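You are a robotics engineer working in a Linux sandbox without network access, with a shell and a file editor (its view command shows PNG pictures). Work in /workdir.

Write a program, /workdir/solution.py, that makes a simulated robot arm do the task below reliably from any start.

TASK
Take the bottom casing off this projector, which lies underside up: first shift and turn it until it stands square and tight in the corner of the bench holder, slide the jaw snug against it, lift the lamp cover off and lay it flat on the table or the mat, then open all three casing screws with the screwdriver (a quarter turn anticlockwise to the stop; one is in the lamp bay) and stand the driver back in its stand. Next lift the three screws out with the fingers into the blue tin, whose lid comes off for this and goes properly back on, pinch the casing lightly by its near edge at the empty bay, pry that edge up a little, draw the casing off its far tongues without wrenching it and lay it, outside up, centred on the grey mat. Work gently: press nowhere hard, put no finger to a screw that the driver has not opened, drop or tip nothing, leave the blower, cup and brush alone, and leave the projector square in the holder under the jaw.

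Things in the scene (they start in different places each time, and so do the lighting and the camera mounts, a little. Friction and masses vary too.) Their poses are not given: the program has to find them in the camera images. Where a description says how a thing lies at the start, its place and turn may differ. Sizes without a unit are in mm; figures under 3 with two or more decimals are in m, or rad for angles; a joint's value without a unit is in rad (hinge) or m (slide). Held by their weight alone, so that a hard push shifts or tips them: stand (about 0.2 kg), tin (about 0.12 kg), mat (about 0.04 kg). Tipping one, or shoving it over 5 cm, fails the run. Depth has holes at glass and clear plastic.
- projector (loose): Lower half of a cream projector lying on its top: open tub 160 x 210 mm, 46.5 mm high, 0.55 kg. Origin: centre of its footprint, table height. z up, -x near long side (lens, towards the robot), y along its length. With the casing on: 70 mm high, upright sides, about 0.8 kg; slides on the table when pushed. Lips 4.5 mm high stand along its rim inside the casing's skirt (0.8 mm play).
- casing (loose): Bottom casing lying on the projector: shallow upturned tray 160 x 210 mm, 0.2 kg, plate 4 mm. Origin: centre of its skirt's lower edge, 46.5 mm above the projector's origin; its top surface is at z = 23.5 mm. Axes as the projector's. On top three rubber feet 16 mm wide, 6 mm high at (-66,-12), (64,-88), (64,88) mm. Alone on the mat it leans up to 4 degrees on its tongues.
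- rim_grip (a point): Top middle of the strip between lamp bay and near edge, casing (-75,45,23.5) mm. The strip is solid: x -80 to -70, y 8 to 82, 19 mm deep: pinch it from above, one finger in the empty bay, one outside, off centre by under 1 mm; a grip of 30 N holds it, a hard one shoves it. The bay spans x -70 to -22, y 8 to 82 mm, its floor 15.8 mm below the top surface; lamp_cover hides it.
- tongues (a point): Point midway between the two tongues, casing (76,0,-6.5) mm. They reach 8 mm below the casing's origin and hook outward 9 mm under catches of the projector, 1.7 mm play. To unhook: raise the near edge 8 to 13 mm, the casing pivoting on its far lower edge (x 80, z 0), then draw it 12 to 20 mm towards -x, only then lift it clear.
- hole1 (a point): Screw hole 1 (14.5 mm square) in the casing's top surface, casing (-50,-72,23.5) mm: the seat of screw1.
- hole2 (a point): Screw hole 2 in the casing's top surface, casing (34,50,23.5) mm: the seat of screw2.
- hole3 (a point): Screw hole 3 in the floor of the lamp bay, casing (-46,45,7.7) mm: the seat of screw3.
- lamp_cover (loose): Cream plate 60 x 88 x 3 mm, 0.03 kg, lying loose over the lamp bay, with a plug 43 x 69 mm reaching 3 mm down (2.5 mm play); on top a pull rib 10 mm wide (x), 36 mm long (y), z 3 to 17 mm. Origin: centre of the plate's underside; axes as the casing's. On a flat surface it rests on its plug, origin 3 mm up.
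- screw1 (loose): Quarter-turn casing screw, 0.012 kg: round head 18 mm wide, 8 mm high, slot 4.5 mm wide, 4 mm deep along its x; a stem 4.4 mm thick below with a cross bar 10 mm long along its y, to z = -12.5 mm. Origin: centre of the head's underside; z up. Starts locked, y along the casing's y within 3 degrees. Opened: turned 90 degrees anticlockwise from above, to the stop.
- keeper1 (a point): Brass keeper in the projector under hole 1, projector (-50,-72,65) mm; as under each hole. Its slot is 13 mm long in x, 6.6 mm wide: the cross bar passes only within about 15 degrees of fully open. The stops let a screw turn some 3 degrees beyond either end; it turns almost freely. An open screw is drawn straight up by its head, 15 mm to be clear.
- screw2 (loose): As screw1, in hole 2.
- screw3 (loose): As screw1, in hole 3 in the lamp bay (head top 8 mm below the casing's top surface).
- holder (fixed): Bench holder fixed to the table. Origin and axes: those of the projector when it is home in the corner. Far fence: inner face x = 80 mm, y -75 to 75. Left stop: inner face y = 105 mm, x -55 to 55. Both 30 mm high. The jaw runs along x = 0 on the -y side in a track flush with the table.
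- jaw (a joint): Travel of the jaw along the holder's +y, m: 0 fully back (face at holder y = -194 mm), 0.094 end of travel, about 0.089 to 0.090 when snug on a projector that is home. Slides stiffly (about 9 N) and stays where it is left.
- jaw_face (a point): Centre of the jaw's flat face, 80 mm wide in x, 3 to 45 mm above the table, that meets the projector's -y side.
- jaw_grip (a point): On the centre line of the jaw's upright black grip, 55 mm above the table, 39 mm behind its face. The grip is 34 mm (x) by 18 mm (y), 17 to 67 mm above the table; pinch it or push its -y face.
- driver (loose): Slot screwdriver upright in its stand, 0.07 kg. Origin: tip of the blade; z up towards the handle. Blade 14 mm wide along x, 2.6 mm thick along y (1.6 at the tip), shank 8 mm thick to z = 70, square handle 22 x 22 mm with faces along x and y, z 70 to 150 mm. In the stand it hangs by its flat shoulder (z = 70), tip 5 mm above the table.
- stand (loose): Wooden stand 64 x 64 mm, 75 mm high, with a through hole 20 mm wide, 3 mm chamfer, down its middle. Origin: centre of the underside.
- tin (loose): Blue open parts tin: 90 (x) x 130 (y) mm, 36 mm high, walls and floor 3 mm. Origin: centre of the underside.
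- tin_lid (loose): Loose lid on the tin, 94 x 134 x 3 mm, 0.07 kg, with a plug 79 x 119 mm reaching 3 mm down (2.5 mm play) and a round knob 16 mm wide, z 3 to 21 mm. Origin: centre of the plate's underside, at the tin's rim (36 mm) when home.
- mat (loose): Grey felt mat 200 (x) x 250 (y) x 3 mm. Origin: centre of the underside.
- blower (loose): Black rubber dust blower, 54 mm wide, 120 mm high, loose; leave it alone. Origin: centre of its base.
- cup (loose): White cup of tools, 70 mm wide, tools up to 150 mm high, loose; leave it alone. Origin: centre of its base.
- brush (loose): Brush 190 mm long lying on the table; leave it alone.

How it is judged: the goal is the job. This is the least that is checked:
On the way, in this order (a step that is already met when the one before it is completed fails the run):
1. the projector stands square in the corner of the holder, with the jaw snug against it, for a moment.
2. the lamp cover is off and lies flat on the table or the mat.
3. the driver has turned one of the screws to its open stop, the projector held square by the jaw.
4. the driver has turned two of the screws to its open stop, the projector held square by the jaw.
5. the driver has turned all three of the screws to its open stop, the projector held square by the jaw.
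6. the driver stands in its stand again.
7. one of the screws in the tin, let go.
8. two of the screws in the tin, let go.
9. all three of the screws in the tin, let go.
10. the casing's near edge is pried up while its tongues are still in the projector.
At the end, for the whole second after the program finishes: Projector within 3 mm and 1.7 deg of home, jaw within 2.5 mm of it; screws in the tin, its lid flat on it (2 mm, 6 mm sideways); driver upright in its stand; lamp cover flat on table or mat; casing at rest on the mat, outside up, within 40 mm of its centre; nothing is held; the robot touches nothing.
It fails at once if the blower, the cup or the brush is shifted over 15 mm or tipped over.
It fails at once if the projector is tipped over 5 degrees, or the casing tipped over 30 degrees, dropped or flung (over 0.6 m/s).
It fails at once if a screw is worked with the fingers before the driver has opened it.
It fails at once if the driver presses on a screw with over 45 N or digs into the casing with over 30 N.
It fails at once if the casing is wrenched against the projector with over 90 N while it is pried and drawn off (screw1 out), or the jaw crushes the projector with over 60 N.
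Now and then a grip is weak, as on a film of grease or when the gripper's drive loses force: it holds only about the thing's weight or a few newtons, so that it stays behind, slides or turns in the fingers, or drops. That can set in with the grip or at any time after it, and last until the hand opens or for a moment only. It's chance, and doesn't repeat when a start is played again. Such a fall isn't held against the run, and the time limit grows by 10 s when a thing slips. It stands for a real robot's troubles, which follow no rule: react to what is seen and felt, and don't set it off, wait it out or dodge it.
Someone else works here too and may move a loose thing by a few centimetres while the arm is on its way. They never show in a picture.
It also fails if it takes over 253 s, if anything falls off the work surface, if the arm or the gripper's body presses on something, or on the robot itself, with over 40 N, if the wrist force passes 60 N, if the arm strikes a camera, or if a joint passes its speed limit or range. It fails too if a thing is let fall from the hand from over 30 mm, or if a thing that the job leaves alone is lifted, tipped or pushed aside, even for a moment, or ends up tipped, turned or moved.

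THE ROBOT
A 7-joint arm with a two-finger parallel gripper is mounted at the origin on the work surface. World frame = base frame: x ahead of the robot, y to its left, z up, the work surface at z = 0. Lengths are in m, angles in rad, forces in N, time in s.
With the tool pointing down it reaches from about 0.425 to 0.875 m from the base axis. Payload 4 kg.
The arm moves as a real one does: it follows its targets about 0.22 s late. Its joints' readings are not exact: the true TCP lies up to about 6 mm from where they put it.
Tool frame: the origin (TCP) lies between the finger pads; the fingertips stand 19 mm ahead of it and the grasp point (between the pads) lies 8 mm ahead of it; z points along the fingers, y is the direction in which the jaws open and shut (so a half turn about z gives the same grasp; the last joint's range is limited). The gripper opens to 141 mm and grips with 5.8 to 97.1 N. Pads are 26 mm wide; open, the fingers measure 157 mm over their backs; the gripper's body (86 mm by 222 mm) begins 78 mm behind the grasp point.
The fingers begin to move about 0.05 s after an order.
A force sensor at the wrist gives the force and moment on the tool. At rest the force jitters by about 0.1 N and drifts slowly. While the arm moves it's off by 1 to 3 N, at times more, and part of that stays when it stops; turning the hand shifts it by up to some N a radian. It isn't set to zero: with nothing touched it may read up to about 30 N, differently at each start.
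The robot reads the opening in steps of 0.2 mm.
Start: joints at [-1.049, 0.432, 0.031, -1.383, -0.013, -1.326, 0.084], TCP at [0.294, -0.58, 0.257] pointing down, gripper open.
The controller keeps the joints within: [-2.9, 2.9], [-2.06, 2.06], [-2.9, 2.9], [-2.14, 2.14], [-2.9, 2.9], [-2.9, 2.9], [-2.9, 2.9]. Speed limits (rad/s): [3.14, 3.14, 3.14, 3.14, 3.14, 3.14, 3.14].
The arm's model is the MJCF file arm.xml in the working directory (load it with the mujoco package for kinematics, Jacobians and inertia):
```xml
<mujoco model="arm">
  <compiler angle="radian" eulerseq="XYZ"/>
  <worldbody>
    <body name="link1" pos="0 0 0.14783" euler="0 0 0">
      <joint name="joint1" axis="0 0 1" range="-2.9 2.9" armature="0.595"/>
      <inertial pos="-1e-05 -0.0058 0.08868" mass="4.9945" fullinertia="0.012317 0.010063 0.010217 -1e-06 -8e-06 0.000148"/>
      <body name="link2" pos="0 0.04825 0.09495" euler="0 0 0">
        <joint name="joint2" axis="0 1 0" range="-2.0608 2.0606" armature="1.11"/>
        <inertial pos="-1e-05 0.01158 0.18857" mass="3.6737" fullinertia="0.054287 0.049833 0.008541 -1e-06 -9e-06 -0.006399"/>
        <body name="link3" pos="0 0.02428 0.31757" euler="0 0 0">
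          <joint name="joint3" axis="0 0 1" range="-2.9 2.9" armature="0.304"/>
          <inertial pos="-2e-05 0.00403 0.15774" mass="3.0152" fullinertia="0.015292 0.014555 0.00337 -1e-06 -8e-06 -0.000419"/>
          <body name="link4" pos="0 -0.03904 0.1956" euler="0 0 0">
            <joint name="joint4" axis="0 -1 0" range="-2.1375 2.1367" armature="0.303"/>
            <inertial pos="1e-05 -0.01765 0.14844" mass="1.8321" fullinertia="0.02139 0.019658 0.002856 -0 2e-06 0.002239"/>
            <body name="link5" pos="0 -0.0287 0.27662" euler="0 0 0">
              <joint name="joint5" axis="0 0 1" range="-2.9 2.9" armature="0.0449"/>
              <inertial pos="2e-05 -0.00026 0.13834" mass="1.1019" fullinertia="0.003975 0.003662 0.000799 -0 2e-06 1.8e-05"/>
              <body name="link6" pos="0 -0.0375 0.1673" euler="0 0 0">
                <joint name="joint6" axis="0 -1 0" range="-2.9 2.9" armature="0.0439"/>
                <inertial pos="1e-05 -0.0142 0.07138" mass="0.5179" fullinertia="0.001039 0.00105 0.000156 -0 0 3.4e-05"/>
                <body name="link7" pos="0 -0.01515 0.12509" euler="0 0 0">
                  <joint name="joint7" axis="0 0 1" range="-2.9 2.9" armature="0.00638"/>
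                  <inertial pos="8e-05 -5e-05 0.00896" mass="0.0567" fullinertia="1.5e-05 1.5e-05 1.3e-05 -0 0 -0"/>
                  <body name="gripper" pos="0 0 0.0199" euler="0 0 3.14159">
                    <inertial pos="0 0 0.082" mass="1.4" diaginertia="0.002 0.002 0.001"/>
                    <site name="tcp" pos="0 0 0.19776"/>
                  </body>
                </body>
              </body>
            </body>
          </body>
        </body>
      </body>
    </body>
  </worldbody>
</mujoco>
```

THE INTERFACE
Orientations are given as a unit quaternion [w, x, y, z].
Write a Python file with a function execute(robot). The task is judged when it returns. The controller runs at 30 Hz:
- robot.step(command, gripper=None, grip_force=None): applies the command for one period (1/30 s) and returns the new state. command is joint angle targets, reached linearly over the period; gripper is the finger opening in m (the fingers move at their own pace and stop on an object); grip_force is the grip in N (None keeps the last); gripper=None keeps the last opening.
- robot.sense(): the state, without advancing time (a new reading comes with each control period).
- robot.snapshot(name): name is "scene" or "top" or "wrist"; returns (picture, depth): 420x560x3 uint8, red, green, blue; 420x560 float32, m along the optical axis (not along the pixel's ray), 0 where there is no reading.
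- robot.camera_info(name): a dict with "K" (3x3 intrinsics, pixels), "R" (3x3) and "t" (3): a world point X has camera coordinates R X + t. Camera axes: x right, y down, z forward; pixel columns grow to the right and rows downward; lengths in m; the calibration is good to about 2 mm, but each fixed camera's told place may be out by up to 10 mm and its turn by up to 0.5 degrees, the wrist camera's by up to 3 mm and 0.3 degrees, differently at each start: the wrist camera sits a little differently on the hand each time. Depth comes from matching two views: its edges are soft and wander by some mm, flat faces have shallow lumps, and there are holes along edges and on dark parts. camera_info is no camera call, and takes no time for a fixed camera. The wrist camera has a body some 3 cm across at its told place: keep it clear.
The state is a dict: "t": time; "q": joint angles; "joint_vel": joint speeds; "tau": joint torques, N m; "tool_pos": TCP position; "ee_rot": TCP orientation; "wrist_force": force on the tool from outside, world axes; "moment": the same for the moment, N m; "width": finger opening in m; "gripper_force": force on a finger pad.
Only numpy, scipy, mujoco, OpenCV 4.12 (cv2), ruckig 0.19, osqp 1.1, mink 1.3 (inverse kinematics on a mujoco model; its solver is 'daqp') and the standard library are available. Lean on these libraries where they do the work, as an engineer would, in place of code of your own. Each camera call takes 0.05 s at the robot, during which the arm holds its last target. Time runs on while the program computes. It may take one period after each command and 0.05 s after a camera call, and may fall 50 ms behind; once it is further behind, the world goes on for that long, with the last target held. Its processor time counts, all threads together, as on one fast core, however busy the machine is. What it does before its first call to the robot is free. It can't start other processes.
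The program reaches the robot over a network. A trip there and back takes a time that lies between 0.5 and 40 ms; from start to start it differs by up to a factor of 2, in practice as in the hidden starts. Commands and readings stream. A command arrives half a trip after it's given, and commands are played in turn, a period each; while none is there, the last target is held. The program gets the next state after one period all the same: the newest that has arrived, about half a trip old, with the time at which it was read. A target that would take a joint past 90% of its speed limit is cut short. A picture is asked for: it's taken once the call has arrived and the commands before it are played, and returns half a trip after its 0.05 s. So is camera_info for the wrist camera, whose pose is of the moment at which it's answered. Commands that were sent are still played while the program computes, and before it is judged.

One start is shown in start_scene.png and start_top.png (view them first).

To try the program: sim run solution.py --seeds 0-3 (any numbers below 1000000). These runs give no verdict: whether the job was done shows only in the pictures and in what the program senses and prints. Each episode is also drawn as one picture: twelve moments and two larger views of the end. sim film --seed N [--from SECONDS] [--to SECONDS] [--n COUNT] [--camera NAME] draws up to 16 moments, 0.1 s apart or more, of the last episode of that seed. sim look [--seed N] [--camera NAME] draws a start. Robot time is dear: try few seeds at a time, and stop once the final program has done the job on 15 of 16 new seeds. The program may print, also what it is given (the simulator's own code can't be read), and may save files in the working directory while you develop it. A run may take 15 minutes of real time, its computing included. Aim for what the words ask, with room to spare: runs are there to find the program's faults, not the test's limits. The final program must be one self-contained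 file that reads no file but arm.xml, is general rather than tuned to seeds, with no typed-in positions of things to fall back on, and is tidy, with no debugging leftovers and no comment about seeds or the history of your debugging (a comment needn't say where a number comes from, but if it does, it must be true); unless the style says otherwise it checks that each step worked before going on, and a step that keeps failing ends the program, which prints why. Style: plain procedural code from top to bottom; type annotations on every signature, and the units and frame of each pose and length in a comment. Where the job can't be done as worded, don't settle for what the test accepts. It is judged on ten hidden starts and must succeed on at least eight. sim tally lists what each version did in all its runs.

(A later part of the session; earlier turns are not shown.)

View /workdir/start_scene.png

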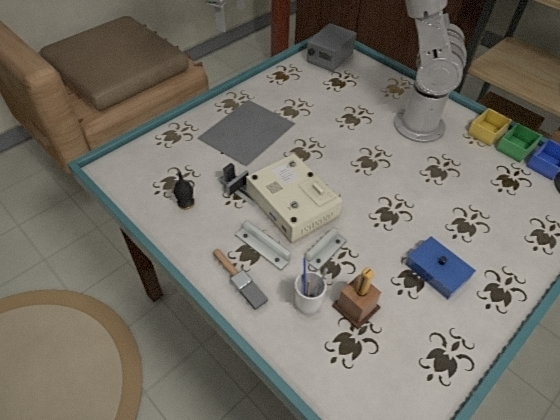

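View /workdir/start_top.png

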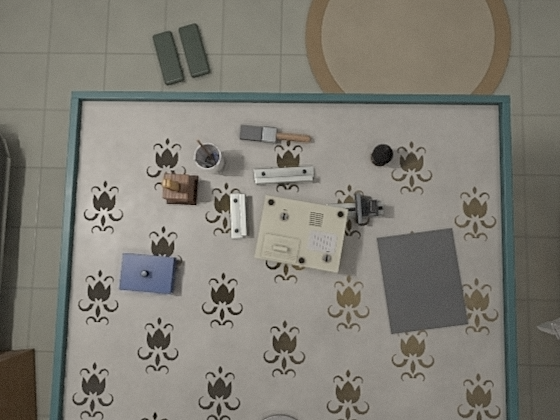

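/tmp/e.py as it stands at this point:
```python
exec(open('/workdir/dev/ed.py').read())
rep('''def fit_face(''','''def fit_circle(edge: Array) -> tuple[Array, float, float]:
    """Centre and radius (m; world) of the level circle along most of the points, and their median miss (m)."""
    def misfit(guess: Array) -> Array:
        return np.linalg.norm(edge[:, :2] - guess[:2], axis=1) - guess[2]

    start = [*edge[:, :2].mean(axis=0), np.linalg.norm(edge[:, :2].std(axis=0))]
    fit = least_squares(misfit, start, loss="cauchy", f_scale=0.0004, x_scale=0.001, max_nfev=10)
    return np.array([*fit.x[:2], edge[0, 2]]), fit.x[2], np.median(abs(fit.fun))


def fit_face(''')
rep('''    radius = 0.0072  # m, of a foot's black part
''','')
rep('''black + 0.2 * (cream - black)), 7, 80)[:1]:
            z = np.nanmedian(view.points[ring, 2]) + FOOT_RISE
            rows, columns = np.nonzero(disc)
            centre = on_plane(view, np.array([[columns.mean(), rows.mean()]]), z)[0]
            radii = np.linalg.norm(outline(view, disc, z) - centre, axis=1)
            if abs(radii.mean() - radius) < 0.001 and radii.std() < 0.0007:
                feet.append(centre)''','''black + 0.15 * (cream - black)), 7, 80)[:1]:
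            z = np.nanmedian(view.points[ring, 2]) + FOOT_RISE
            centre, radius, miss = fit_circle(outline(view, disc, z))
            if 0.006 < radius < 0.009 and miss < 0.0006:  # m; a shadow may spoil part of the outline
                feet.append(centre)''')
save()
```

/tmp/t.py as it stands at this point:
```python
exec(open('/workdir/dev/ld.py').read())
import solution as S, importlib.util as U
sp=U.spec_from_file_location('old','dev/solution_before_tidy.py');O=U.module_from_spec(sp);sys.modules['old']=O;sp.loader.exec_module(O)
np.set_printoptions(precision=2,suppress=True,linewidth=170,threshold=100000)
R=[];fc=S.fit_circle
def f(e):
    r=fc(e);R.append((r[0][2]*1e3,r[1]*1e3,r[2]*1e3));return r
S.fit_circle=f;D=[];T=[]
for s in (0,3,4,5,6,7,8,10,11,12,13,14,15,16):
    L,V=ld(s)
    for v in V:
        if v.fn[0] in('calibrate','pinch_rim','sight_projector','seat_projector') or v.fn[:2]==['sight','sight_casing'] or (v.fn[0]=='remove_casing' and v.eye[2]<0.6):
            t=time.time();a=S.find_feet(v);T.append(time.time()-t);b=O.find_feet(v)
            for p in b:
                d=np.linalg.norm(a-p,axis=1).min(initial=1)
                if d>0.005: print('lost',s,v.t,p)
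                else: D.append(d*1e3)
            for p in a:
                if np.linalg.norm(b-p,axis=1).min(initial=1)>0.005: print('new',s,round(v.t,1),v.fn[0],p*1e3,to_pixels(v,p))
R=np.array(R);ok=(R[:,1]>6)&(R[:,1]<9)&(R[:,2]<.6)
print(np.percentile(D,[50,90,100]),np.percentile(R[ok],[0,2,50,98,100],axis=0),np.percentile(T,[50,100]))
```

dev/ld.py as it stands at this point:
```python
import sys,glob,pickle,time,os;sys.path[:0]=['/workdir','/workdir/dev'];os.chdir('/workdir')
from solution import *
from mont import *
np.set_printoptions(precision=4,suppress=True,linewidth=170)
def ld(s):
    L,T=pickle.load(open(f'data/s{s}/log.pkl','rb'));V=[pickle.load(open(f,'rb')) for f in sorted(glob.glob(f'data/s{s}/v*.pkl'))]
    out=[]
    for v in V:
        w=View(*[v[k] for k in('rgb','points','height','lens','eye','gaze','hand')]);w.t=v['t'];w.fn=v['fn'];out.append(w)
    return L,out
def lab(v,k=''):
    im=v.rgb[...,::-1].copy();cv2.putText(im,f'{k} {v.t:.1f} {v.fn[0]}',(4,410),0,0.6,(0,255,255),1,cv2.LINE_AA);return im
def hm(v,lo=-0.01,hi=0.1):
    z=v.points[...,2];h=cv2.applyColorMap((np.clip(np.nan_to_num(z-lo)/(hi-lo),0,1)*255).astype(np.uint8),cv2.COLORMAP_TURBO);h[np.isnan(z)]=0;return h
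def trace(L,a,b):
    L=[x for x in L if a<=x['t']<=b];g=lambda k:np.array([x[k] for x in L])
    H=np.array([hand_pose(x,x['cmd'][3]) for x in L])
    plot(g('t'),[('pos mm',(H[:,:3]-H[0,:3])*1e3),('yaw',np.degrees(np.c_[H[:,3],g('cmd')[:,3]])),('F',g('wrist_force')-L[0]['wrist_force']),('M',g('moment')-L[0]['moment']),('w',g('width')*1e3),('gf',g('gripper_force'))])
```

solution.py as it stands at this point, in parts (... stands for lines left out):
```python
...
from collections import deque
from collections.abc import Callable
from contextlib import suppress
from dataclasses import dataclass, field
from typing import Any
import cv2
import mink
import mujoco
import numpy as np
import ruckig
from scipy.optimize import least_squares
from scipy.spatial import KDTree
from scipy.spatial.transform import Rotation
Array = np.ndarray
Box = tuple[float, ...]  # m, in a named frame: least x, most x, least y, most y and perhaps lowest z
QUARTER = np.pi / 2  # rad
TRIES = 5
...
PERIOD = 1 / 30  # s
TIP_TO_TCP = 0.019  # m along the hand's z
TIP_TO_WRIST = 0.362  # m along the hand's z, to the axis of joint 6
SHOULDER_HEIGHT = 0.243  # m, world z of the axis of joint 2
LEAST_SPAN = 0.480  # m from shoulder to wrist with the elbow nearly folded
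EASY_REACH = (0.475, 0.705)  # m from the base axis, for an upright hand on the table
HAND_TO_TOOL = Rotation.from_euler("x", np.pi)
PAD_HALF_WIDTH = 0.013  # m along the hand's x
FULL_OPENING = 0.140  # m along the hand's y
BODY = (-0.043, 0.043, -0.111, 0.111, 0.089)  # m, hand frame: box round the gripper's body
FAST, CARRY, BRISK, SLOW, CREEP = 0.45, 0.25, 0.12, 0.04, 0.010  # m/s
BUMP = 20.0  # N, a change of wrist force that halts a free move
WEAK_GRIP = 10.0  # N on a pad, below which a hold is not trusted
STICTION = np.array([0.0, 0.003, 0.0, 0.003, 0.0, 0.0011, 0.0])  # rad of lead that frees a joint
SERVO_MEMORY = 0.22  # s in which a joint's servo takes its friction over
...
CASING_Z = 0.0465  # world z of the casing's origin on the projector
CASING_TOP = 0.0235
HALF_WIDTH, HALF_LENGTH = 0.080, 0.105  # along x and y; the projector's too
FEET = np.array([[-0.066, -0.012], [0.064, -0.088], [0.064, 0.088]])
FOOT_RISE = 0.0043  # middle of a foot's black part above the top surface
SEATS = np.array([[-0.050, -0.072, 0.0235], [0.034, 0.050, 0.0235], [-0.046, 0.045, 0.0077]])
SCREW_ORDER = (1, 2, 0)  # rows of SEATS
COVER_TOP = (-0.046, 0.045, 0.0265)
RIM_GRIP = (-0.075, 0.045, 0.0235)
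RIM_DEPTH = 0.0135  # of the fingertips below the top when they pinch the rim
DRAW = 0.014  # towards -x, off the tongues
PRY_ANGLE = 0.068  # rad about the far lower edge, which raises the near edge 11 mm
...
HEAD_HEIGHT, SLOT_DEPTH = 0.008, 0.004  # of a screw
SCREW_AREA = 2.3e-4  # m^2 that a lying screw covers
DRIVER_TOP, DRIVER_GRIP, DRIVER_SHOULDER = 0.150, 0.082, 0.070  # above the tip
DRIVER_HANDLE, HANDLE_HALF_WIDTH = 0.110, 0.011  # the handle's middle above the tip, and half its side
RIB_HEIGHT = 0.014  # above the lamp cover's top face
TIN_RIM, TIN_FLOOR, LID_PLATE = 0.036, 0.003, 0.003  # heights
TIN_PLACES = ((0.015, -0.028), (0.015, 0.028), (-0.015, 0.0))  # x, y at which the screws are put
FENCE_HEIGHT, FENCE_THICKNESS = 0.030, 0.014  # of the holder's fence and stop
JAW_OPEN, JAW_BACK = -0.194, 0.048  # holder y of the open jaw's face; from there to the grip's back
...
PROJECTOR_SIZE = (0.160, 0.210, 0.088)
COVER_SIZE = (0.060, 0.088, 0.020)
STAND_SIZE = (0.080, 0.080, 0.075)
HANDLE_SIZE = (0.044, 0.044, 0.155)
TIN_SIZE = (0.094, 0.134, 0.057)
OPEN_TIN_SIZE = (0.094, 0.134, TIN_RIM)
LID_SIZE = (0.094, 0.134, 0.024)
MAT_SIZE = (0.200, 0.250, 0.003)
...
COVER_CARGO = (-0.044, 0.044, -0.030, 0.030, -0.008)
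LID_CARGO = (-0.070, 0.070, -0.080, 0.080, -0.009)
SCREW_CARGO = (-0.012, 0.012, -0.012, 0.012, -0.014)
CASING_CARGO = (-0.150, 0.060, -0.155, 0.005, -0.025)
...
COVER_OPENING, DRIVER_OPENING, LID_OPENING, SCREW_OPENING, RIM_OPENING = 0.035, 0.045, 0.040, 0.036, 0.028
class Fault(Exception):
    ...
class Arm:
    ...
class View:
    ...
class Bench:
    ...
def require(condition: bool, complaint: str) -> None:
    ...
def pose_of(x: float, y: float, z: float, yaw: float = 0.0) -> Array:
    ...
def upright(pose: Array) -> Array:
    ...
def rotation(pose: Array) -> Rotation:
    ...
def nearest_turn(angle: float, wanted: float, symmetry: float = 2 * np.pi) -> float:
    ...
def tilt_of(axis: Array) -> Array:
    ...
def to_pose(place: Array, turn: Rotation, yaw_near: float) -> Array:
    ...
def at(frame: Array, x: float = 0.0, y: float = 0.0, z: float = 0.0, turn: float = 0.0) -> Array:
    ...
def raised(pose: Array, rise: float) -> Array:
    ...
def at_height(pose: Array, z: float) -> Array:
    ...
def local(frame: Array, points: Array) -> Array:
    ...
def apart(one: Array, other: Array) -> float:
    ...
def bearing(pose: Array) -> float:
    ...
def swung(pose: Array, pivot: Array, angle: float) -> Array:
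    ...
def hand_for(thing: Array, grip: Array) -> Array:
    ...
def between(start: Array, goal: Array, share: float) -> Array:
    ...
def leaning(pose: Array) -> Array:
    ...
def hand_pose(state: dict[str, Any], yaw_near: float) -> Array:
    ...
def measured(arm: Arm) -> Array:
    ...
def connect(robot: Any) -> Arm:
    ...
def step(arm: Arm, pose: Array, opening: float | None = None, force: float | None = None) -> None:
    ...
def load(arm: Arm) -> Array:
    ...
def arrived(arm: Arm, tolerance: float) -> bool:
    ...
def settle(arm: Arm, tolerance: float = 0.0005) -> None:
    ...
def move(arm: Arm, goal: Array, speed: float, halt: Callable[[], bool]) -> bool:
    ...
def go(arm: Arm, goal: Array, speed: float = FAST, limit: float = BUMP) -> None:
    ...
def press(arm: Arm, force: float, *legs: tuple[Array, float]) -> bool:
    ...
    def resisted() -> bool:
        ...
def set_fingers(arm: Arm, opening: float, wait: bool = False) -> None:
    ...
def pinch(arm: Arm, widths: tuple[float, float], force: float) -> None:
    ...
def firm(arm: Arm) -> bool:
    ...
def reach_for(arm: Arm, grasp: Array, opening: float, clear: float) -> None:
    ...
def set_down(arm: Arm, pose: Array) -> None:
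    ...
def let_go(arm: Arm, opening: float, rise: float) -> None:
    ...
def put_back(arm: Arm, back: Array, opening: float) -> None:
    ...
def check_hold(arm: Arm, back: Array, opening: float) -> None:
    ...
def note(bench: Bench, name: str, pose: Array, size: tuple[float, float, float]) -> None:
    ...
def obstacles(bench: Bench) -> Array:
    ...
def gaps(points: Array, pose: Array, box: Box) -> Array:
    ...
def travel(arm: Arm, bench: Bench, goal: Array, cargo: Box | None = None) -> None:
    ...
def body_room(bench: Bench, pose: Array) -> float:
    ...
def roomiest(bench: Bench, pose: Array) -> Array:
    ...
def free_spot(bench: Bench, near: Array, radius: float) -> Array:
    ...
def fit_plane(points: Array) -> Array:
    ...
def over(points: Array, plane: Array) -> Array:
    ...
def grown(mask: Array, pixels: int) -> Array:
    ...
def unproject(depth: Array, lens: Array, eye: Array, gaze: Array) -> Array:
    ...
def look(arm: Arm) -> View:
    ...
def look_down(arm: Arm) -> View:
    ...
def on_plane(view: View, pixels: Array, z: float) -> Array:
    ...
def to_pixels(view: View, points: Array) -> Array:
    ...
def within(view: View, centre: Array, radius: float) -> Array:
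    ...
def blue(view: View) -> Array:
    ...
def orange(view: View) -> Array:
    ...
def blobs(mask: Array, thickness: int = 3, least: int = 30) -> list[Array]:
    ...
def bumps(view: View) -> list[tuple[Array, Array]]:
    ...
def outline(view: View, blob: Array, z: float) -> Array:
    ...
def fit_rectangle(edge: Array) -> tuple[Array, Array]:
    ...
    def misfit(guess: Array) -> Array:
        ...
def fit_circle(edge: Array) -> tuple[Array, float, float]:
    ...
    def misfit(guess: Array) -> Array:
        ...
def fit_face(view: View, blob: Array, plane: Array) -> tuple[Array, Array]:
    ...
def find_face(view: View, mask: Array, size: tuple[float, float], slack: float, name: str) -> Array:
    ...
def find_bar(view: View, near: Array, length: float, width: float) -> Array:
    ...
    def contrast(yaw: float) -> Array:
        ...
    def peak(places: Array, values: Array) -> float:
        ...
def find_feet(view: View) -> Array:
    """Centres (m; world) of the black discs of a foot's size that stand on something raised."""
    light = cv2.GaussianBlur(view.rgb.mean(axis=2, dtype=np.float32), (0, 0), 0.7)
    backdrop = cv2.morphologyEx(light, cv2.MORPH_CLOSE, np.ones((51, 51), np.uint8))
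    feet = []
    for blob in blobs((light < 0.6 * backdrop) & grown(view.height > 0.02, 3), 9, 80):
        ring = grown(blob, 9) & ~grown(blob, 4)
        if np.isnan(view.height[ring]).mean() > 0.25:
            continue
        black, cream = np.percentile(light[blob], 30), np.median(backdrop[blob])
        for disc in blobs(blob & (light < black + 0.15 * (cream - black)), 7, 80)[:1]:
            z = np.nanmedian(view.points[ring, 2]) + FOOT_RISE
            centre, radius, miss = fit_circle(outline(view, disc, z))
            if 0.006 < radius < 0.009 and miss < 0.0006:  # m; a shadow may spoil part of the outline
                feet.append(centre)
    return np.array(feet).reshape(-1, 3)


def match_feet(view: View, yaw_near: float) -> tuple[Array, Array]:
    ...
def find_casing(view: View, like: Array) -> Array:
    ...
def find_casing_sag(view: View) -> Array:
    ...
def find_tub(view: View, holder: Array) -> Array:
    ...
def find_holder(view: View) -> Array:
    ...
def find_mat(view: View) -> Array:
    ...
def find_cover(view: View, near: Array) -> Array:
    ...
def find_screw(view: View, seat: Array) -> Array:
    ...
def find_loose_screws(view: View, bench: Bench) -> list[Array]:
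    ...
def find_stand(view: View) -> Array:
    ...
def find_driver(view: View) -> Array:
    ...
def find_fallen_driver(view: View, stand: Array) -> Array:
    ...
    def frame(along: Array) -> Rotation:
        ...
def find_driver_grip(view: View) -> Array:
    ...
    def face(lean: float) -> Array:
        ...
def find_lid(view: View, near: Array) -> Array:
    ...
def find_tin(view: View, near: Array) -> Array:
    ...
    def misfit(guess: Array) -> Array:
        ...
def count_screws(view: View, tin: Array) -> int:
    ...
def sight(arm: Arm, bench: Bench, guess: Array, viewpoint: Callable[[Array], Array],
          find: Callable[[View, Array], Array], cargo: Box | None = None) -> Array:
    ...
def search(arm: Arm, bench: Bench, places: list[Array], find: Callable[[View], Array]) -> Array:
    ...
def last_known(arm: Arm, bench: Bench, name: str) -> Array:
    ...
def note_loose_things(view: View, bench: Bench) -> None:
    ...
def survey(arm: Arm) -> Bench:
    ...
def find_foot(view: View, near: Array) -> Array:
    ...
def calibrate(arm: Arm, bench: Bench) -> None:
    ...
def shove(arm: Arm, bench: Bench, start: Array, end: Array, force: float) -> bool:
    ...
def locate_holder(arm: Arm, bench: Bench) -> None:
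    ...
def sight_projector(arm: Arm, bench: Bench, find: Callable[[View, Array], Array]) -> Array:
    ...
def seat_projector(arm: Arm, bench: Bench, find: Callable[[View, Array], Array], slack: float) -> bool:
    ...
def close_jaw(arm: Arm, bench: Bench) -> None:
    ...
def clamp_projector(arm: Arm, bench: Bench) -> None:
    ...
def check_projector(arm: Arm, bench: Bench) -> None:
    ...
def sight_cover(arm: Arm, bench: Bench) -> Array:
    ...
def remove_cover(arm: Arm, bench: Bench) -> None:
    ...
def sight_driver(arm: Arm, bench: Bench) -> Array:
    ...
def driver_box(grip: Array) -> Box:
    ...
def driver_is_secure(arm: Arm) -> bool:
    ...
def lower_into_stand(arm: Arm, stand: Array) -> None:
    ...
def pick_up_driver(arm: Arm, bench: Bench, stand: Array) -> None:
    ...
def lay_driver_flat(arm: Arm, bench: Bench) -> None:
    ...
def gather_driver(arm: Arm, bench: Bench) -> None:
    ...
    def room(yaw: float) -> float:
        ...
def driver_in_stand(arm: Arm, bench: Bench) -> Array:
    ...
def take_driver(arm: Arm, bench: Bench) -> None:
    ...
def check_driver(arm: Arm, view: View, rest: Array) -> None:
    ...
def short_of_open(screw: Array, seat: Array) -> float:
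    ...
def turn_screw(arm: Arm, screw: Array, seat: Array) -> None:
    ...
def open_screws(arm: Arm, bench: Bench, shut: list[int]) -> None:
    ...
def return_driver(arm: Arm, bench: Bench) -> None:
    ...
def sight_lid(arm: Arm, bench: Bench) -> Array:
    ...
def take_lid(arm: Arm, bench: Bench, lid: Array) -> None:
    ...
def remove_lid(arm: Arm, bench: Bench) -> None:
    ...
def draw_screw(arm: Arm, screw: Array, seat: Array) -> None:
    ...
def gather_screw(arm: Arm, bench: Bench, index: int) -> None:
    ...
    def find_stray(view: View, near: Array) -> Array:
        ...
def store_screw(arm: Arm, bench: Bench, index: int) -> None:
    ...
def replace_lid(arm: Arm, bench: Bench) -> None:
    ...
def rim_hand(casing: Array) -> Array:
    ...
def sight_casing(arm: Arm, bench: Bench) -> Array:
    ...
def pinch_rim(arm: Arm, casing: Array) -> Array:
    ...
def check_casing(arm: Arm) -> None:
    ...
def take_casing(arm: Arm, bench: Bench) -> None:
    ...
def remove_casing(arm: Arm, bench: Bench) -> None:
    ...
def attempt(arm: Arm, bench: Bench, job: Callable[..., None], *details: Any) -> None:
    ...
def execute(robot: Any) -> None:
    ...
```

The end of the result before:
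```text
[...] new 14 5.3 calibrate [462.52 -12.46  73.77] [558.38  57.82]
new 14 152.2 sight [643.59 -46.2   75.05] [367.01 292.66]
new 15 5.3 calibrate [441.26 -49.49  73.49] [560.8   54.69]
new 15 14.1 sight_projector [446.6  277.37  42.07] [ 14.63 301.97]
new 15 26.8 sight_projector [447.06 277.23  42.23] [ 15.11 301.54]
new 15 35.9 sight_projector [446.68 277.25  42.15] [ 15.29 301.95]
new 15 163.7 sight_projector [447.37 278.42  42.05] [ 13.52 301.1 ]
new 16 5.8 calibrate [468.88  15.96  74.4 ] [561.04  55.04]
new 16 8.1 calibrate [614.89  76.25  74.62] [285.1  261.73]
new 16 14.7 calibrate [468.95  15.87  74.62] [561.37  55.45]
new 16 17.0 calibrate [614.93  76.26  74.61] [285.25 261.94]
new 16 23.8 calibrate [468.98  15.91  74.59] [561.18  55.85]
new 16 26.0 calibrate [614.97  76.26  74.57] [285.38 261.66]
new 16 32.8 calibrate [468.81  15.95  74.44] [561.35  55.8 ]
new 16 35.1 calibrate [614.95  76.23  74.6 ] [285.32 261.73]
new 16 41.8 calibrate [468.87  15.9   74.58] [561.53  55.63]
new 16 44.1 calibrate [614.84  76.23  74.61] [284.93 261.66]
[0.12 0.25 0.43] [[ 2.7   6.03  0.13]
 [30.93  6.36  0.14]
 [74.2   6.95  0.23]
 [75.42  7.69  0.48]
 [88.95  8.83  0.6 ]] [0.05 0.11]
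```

```bash
cd /workdir && cat > /tmp/e.py <<'E'
exec(open('/workdir/dev/ed.py').read())
rep('''        if np.isnan(view.height[ring]).mean() > 0.25:
            continue
''','''        if np.isnan(view.height[ring]).mean() > 0.25 or blob[[0, -1]].any() or blob[:, [0, -1]].any():
            continue
''')
rep('''            if 0.006 < radius < 0.009 and miss < 0.0006:  # m; a shadow may spoil part of the outline
''','''            hollow = np.mean(view.points[disc, 2] < z - FOOT_RISE) > 0.3
            if 0.006 < radius < 0.009 and miss < 0.0006 and not hollow:  # m; a shadow may spoil the outline
''')
save()
E
python /tmp/e.py; python /tmp/t.py
cat > /tmp/t2.py <<'E'
exec(open('/workdir/dev/ld.py').read())
L,V=ld(10)
ims=[]
for v in V:
    if 165<v.t<197:
        ims+=[lab(v),hm(v)]
        try: print(v.t,v.fn[:3],find_lid(v,v.hand))
        except Fault as e: print(v.t,v.fn[:3],e)
mont(ims,4);trace(L,173,183)
E
python /tmp/t2.py
```

View /workdir/pics/m.png

View /workdir/pics/p.png

```text
new 5 8.0 calibrate [619.41 -33.25  71.92] [243.37 307.82]
new 6 14.8 seat_projector [615.06 272.83  43.04] [ 27.11 145.87]
new 6 28.1 seat_projector [614.27 273.32  43.06] [ 26.64 146.75]
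lost 8 183.7583 [ 0.63 -0.21  0.09]
new 13 14.2 sight_projector [415.19 295.03  42.52] [ 48.   262.54]
new 13 27.0 sight_projector [415.57 294.34  42.6 ] [ 49.01 262.36]
new 14 152.2 sight [643.59 -46.2   75.05] [367.01 292.66]
new 16 8.1 calibrate [614.89  76.25  74.62] [285.1  261.73]
new 16 17.0 calibrate [614.93  76.26  74.61] [285.25 261.94]
new 16 26.0 calibrate [614.97  76.26  74.57] [285.38 261.66]
new 16 35.1 calibrate [614.95  76.23  74.6 ] [285.32 261.73]
new 16 44.1 calibrate [614.84  76.23  74.61] [284.93 261.66]
[0.12 0.25 0.43] [[28.74  6.03  0.13]
 [31.17  6.37  0.14]
 [74.2   6.96  0.23]
 [75.41  7.67  0.45]
 [88.95  7.96  0.6 ]] [0.05 0.11]
166.8917 ['sight', 'sight_lid', 'replace_lid'] [ 0.4383  0.456   0.006   0.2089  0.0024 -0.0007]
171.8583 ['sight', 'replace_lid', 'attempt'] [ 0.4036  0.3079  0.0249  0.202   0.0947 -0.4639]
173.525 ['sight', 'sight_lid', 'replace_lid'] [ 0.4037  0.308   0.0251  0.1974  0.094  -0.4659]
174.9417 ['sight', 'sight_lid', 'replace_lid'] [ 0.4037  0.3085  0.0247  0.1974  0.094  -0.4645]
183.2417 ['sight', 'replace_lid', 'attempt'] the lid is not to be seen
187.9417 ['sight', 'sight_lid', 'replace_lid'] [ 0.4921  0.2908  0.0409  0.184  -0.006   0.0378]
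189.9083 ['sight', 'sight_lid', 'replace_lid'] [ 0.4919  0.2908  0.0409  0.182  -0.0061  0.0376]
194.1083 ['sight', 'replace_lid', 'attempt'] the lid is not to be seen
```

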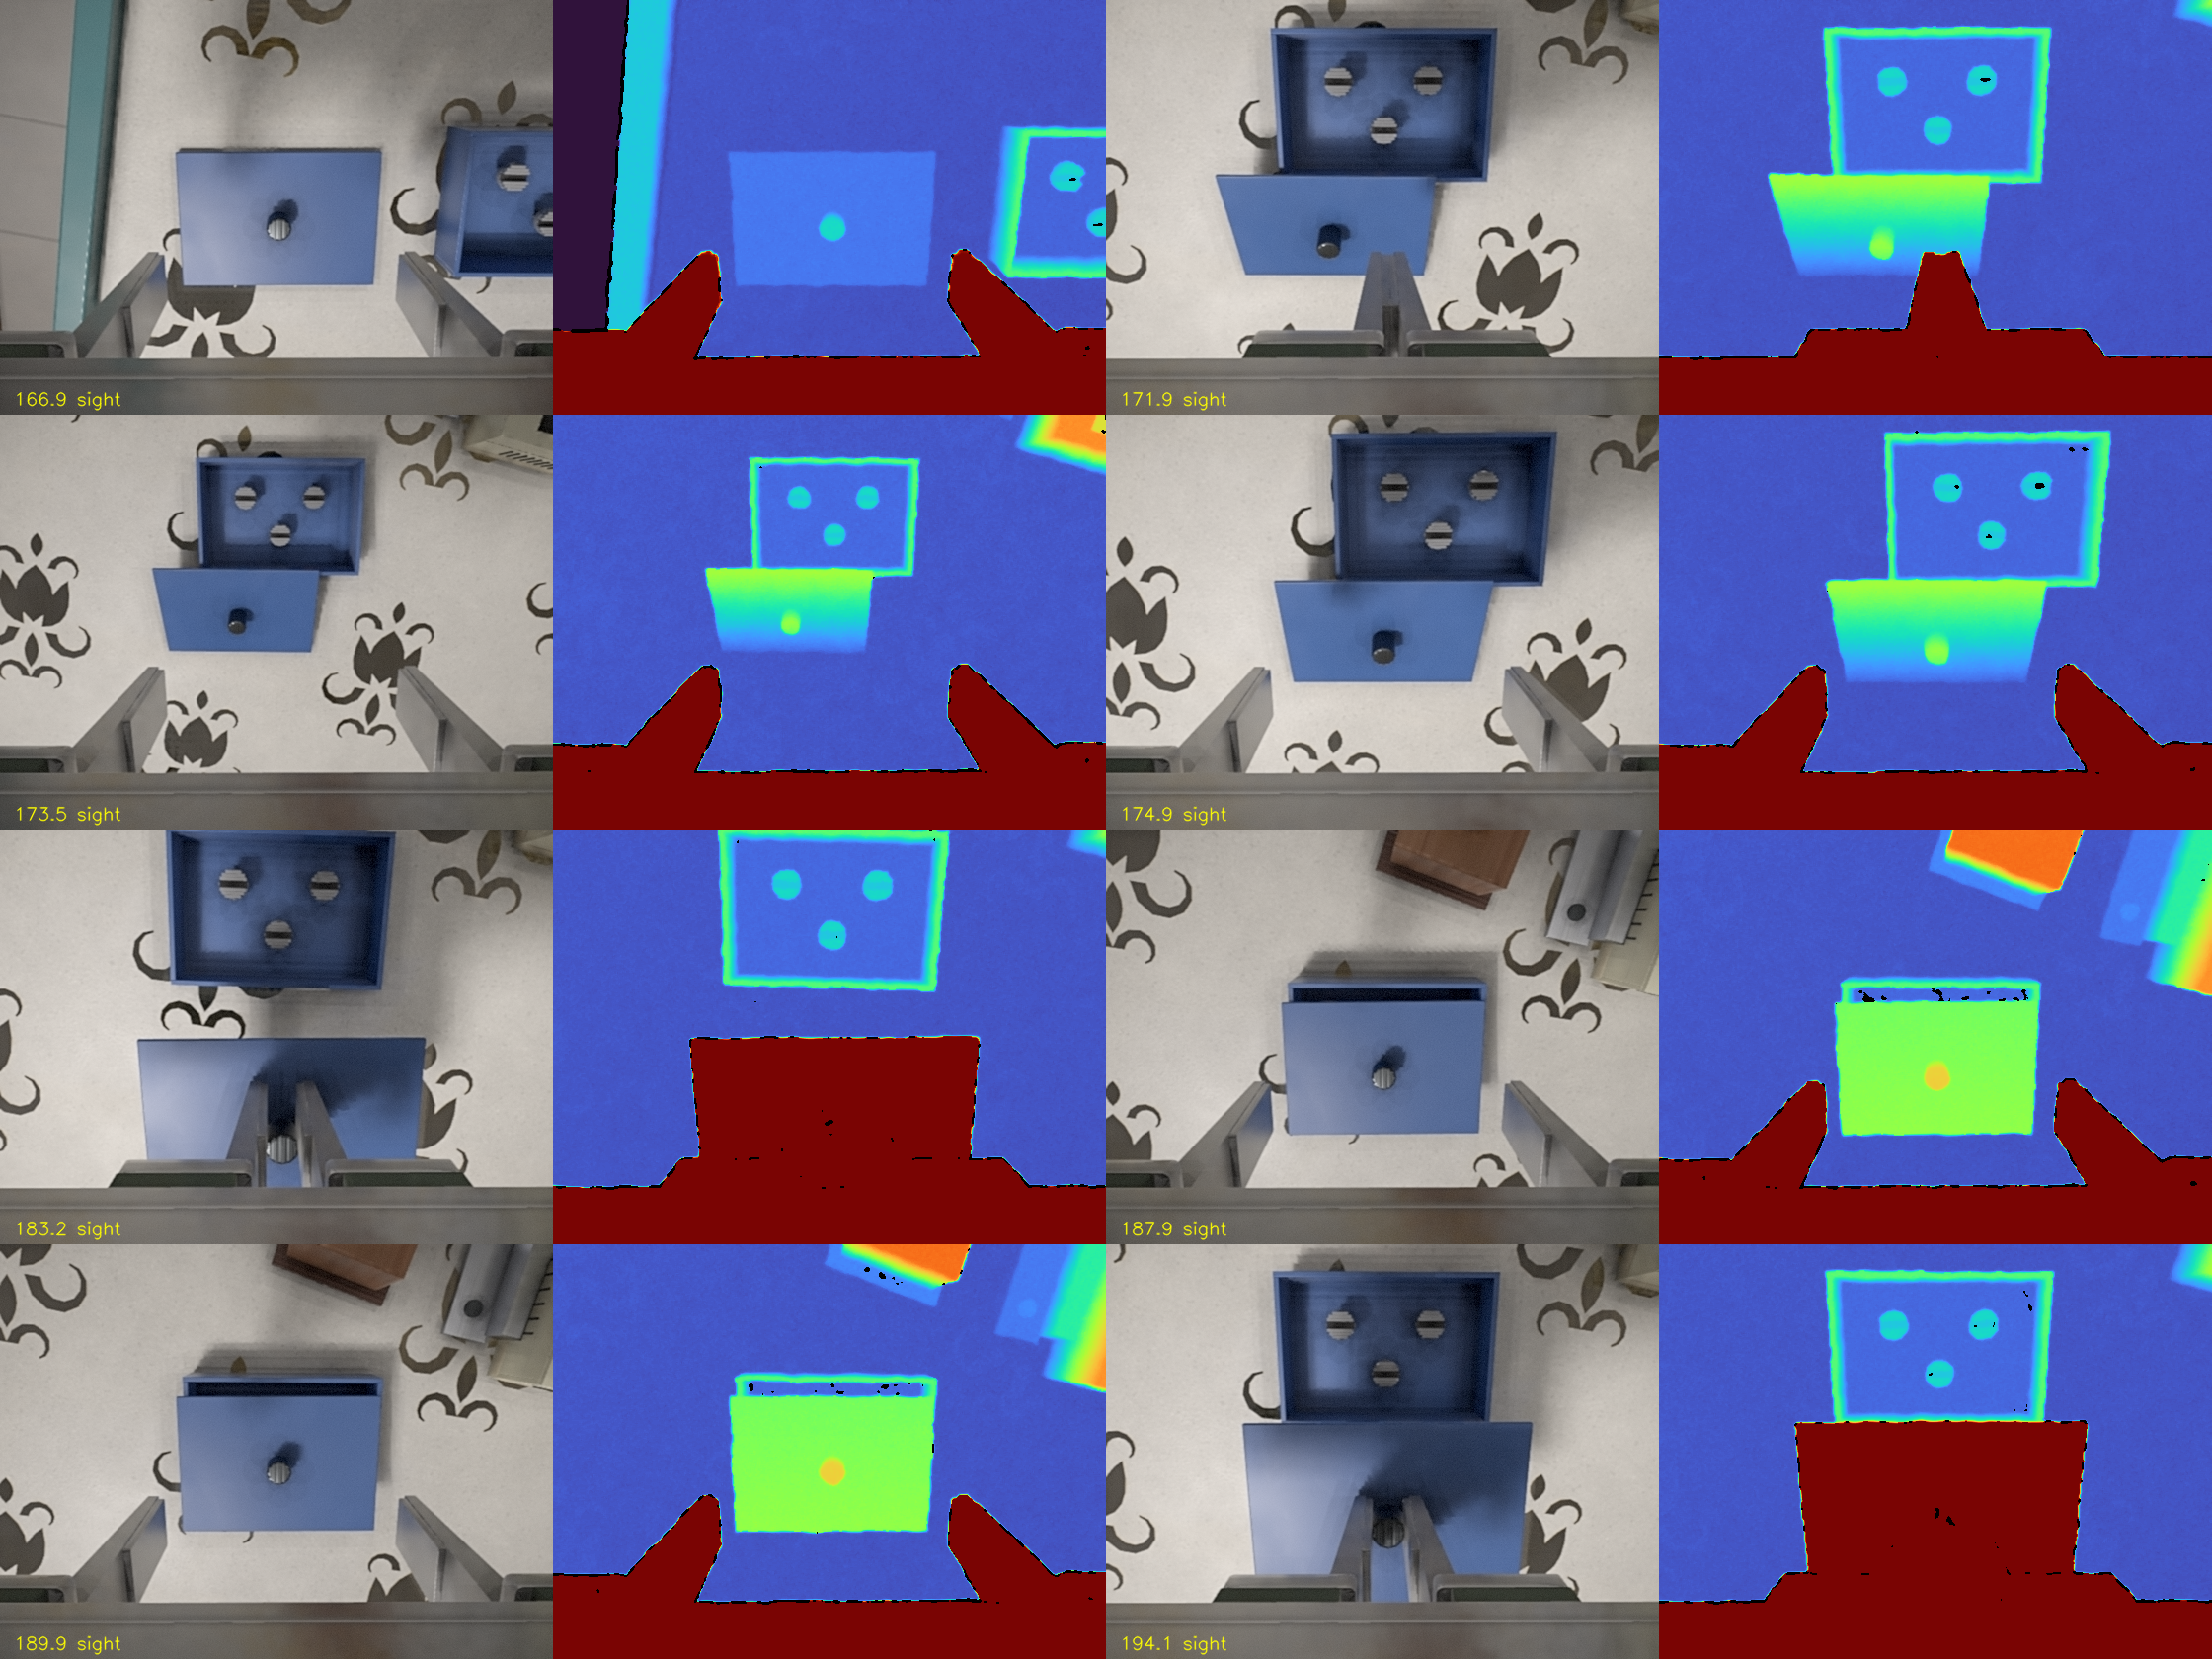

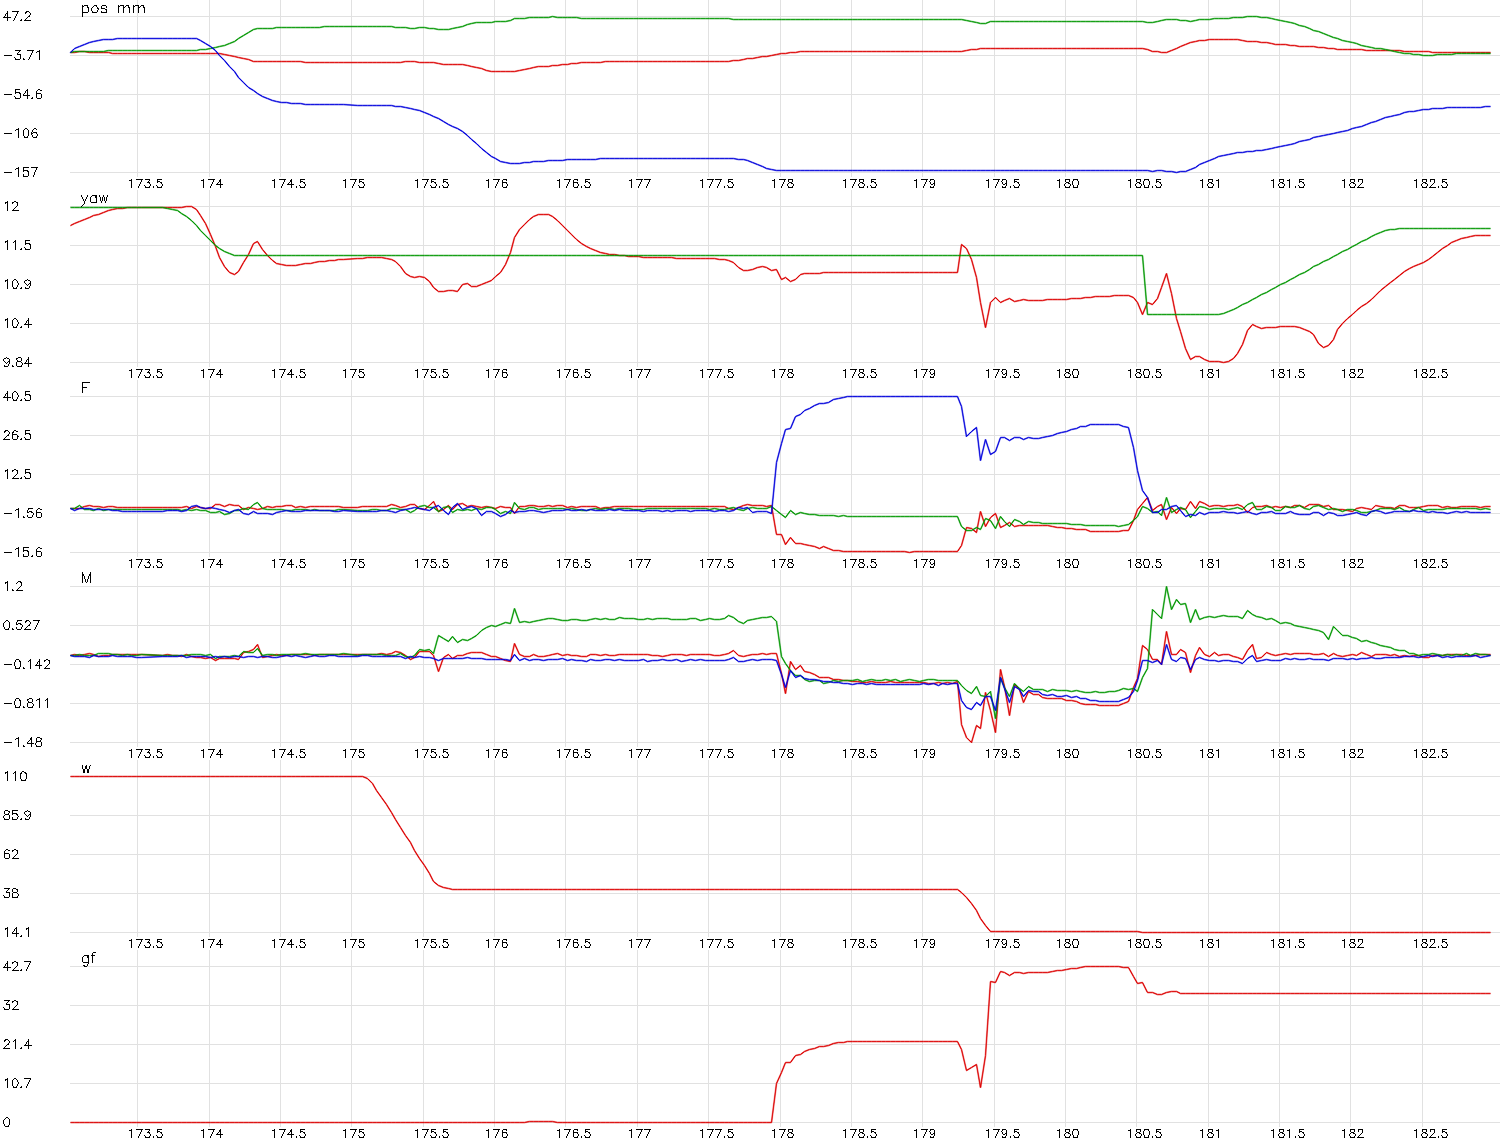

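```bash
cd /workdir && cat > /tmp/t.py <<'E'
exec(open('/workdir/dev/ld.py').read())
for s in (0,3,4,5,6,7,8,10,11,12,13,14,15):
    L,T=pickle.load(open(f'data/s{s}/log.pkl','rb'))
    out={}
    for name,cond in(('travel',lambda f:'travel' in f),('settle',lambda f:f[0]=='settle' or f[1]=='settle')):
        i=1;R=[]
        while i<len(L):
            if cond(L[i]['fn']):
                j=i
                while j<len(L) and cond(L[j]['fn']): j+=1
                F=np.array([x['wrist_force'] for x in L[i-1:j]]);R.append((np.linalg.norm(F-F[0],axis=1).max().round(1),round(abs(L[j-1]['cmd'][3]-L[i]['cmd'][3]),1),round(L[i]['t'])));i=j
            i+=1
        out[name]=[tuple(map(float,r)) for r in sorted(R)[-3:]]
    print(s,out)
E
python /tmp/t.py
```

```text
0 {'travel': [(6.1, 0.0, 37.0), (6.2, 1.7, 147.0), (6.5, 1.2, 158.0)], 'settle': [(4.7, 0.0, 143.0), (4.8, 0.0, 133.0), (6.8, 0.0, 14.0)]}
3 {'travel': [(4.9, 0.1, 49.0), (5.2, 0.1, 93.0), (6.2, 0.1, 105.0)], 'settle': [(4.1, 0.0, 118.0), (4.2, 0.0, 103.0), (4.6, 0.0, 155.0)]}
4 {'travel': [(5.8, 0.2, 81.0), (5.9, 0.1, 121.0), (7.8, 1.3, 159.0)], 'settle': [(5.0, 0.0, 56.0), (5.9, 0.0, 28.0), (6.5, 0.0, 133.0)]}
5 {'travel': [(5.8, 0.0, 38.0), (5.8, 0.0, 141.0), (6.6, 0.2, 86.0)], 'settle': [(4.1, 0.0, 142.0), (4.2, 0.0, 150.0), (4.4, 0.0, 14.0)]}
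6 {'travel': [(5.2, 1.6, 145.0), (6.2, 0.0, 109.0), (8.6, 1.2, 156.0)], 'settle': [(4.3, 0.0, 3.0), (4.9, 0.0, 150.0), (5.1, 0.0, 14.0)]}
7 {'travel': [(5.3, 0.2, 51.0), (5.3, 1.8, 177.0), (7.1, 0.0, 56.0)], 'settle': [(5.8, 0.0, 28.0), (6.7, 0.0, 63.0), (8.9, 0.0, 57.0)]}
8 {'travel': [(5.4, 0.2, 142.0), (6.3, 0.0, 34.0), (6.4, 0.2, 148.0)], 'settle': [(5.1, 0.0, 171.0), (5.4, 0.0, 133.0), (6.6, 0.0, 118.0)]}
10 {'travel': [(5.7, 0.2, 155.0), (6.4, 0.0, 93.0), (9.9, 0.0, 181.0)], 'settle': [(5.5, 0.0, 142.0), (8.6, 0.0, 94.0), (44.8, 0.0, 178.0)]}
11 {'travel': [(5.5, 0.0, 88.0), (5.6, 0.1, 118.0), (7.8, 0.0, 38.0)], 'settle': [(4.4, 0.0, 156.0), (7.1, 0.0, 3.0), (25.3, 0.0, 53.0)]}
12 {'travel': [(6.4, 0.0, 98.0), (9.0, 0.0, 65.0), (16.5, 0.0, 60.0)], 'settle': [(6.4, 0.0, 28.0), (6.8, 0.0, 64.0), (17.7, 0.0, 62.0)]}
13 {'travel': [(6.1, 0.2, 83.0), (6.5, 0.2, 121.0), (8.9, 0.1, 167.0)], 'settle': [(5.1, 0.0, 144.0), (5.3, 0.0, 14.0), (5.5, 0.0, 151.0)]}
14 {'travel': [(5.1, 0.2, 119.0), (5.3, 0.0, 39.0), (5.4, 0.2, 125.0)], 'settle': [(4.2, 0.0, 70.0), (4.8, 0.0, 154.0), (5.0, 0.0, 83.0)]}
15 {'travel': [(5.6, 0.4, 162.0), (5.7, 1.6, 34.0), (6.0, 0.0, 45.0)], 'settle': [(4.4, 0.0, 139.0), (4.5, 0.0, 115.0), (5.0, 0.0, 28.0)]}
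```

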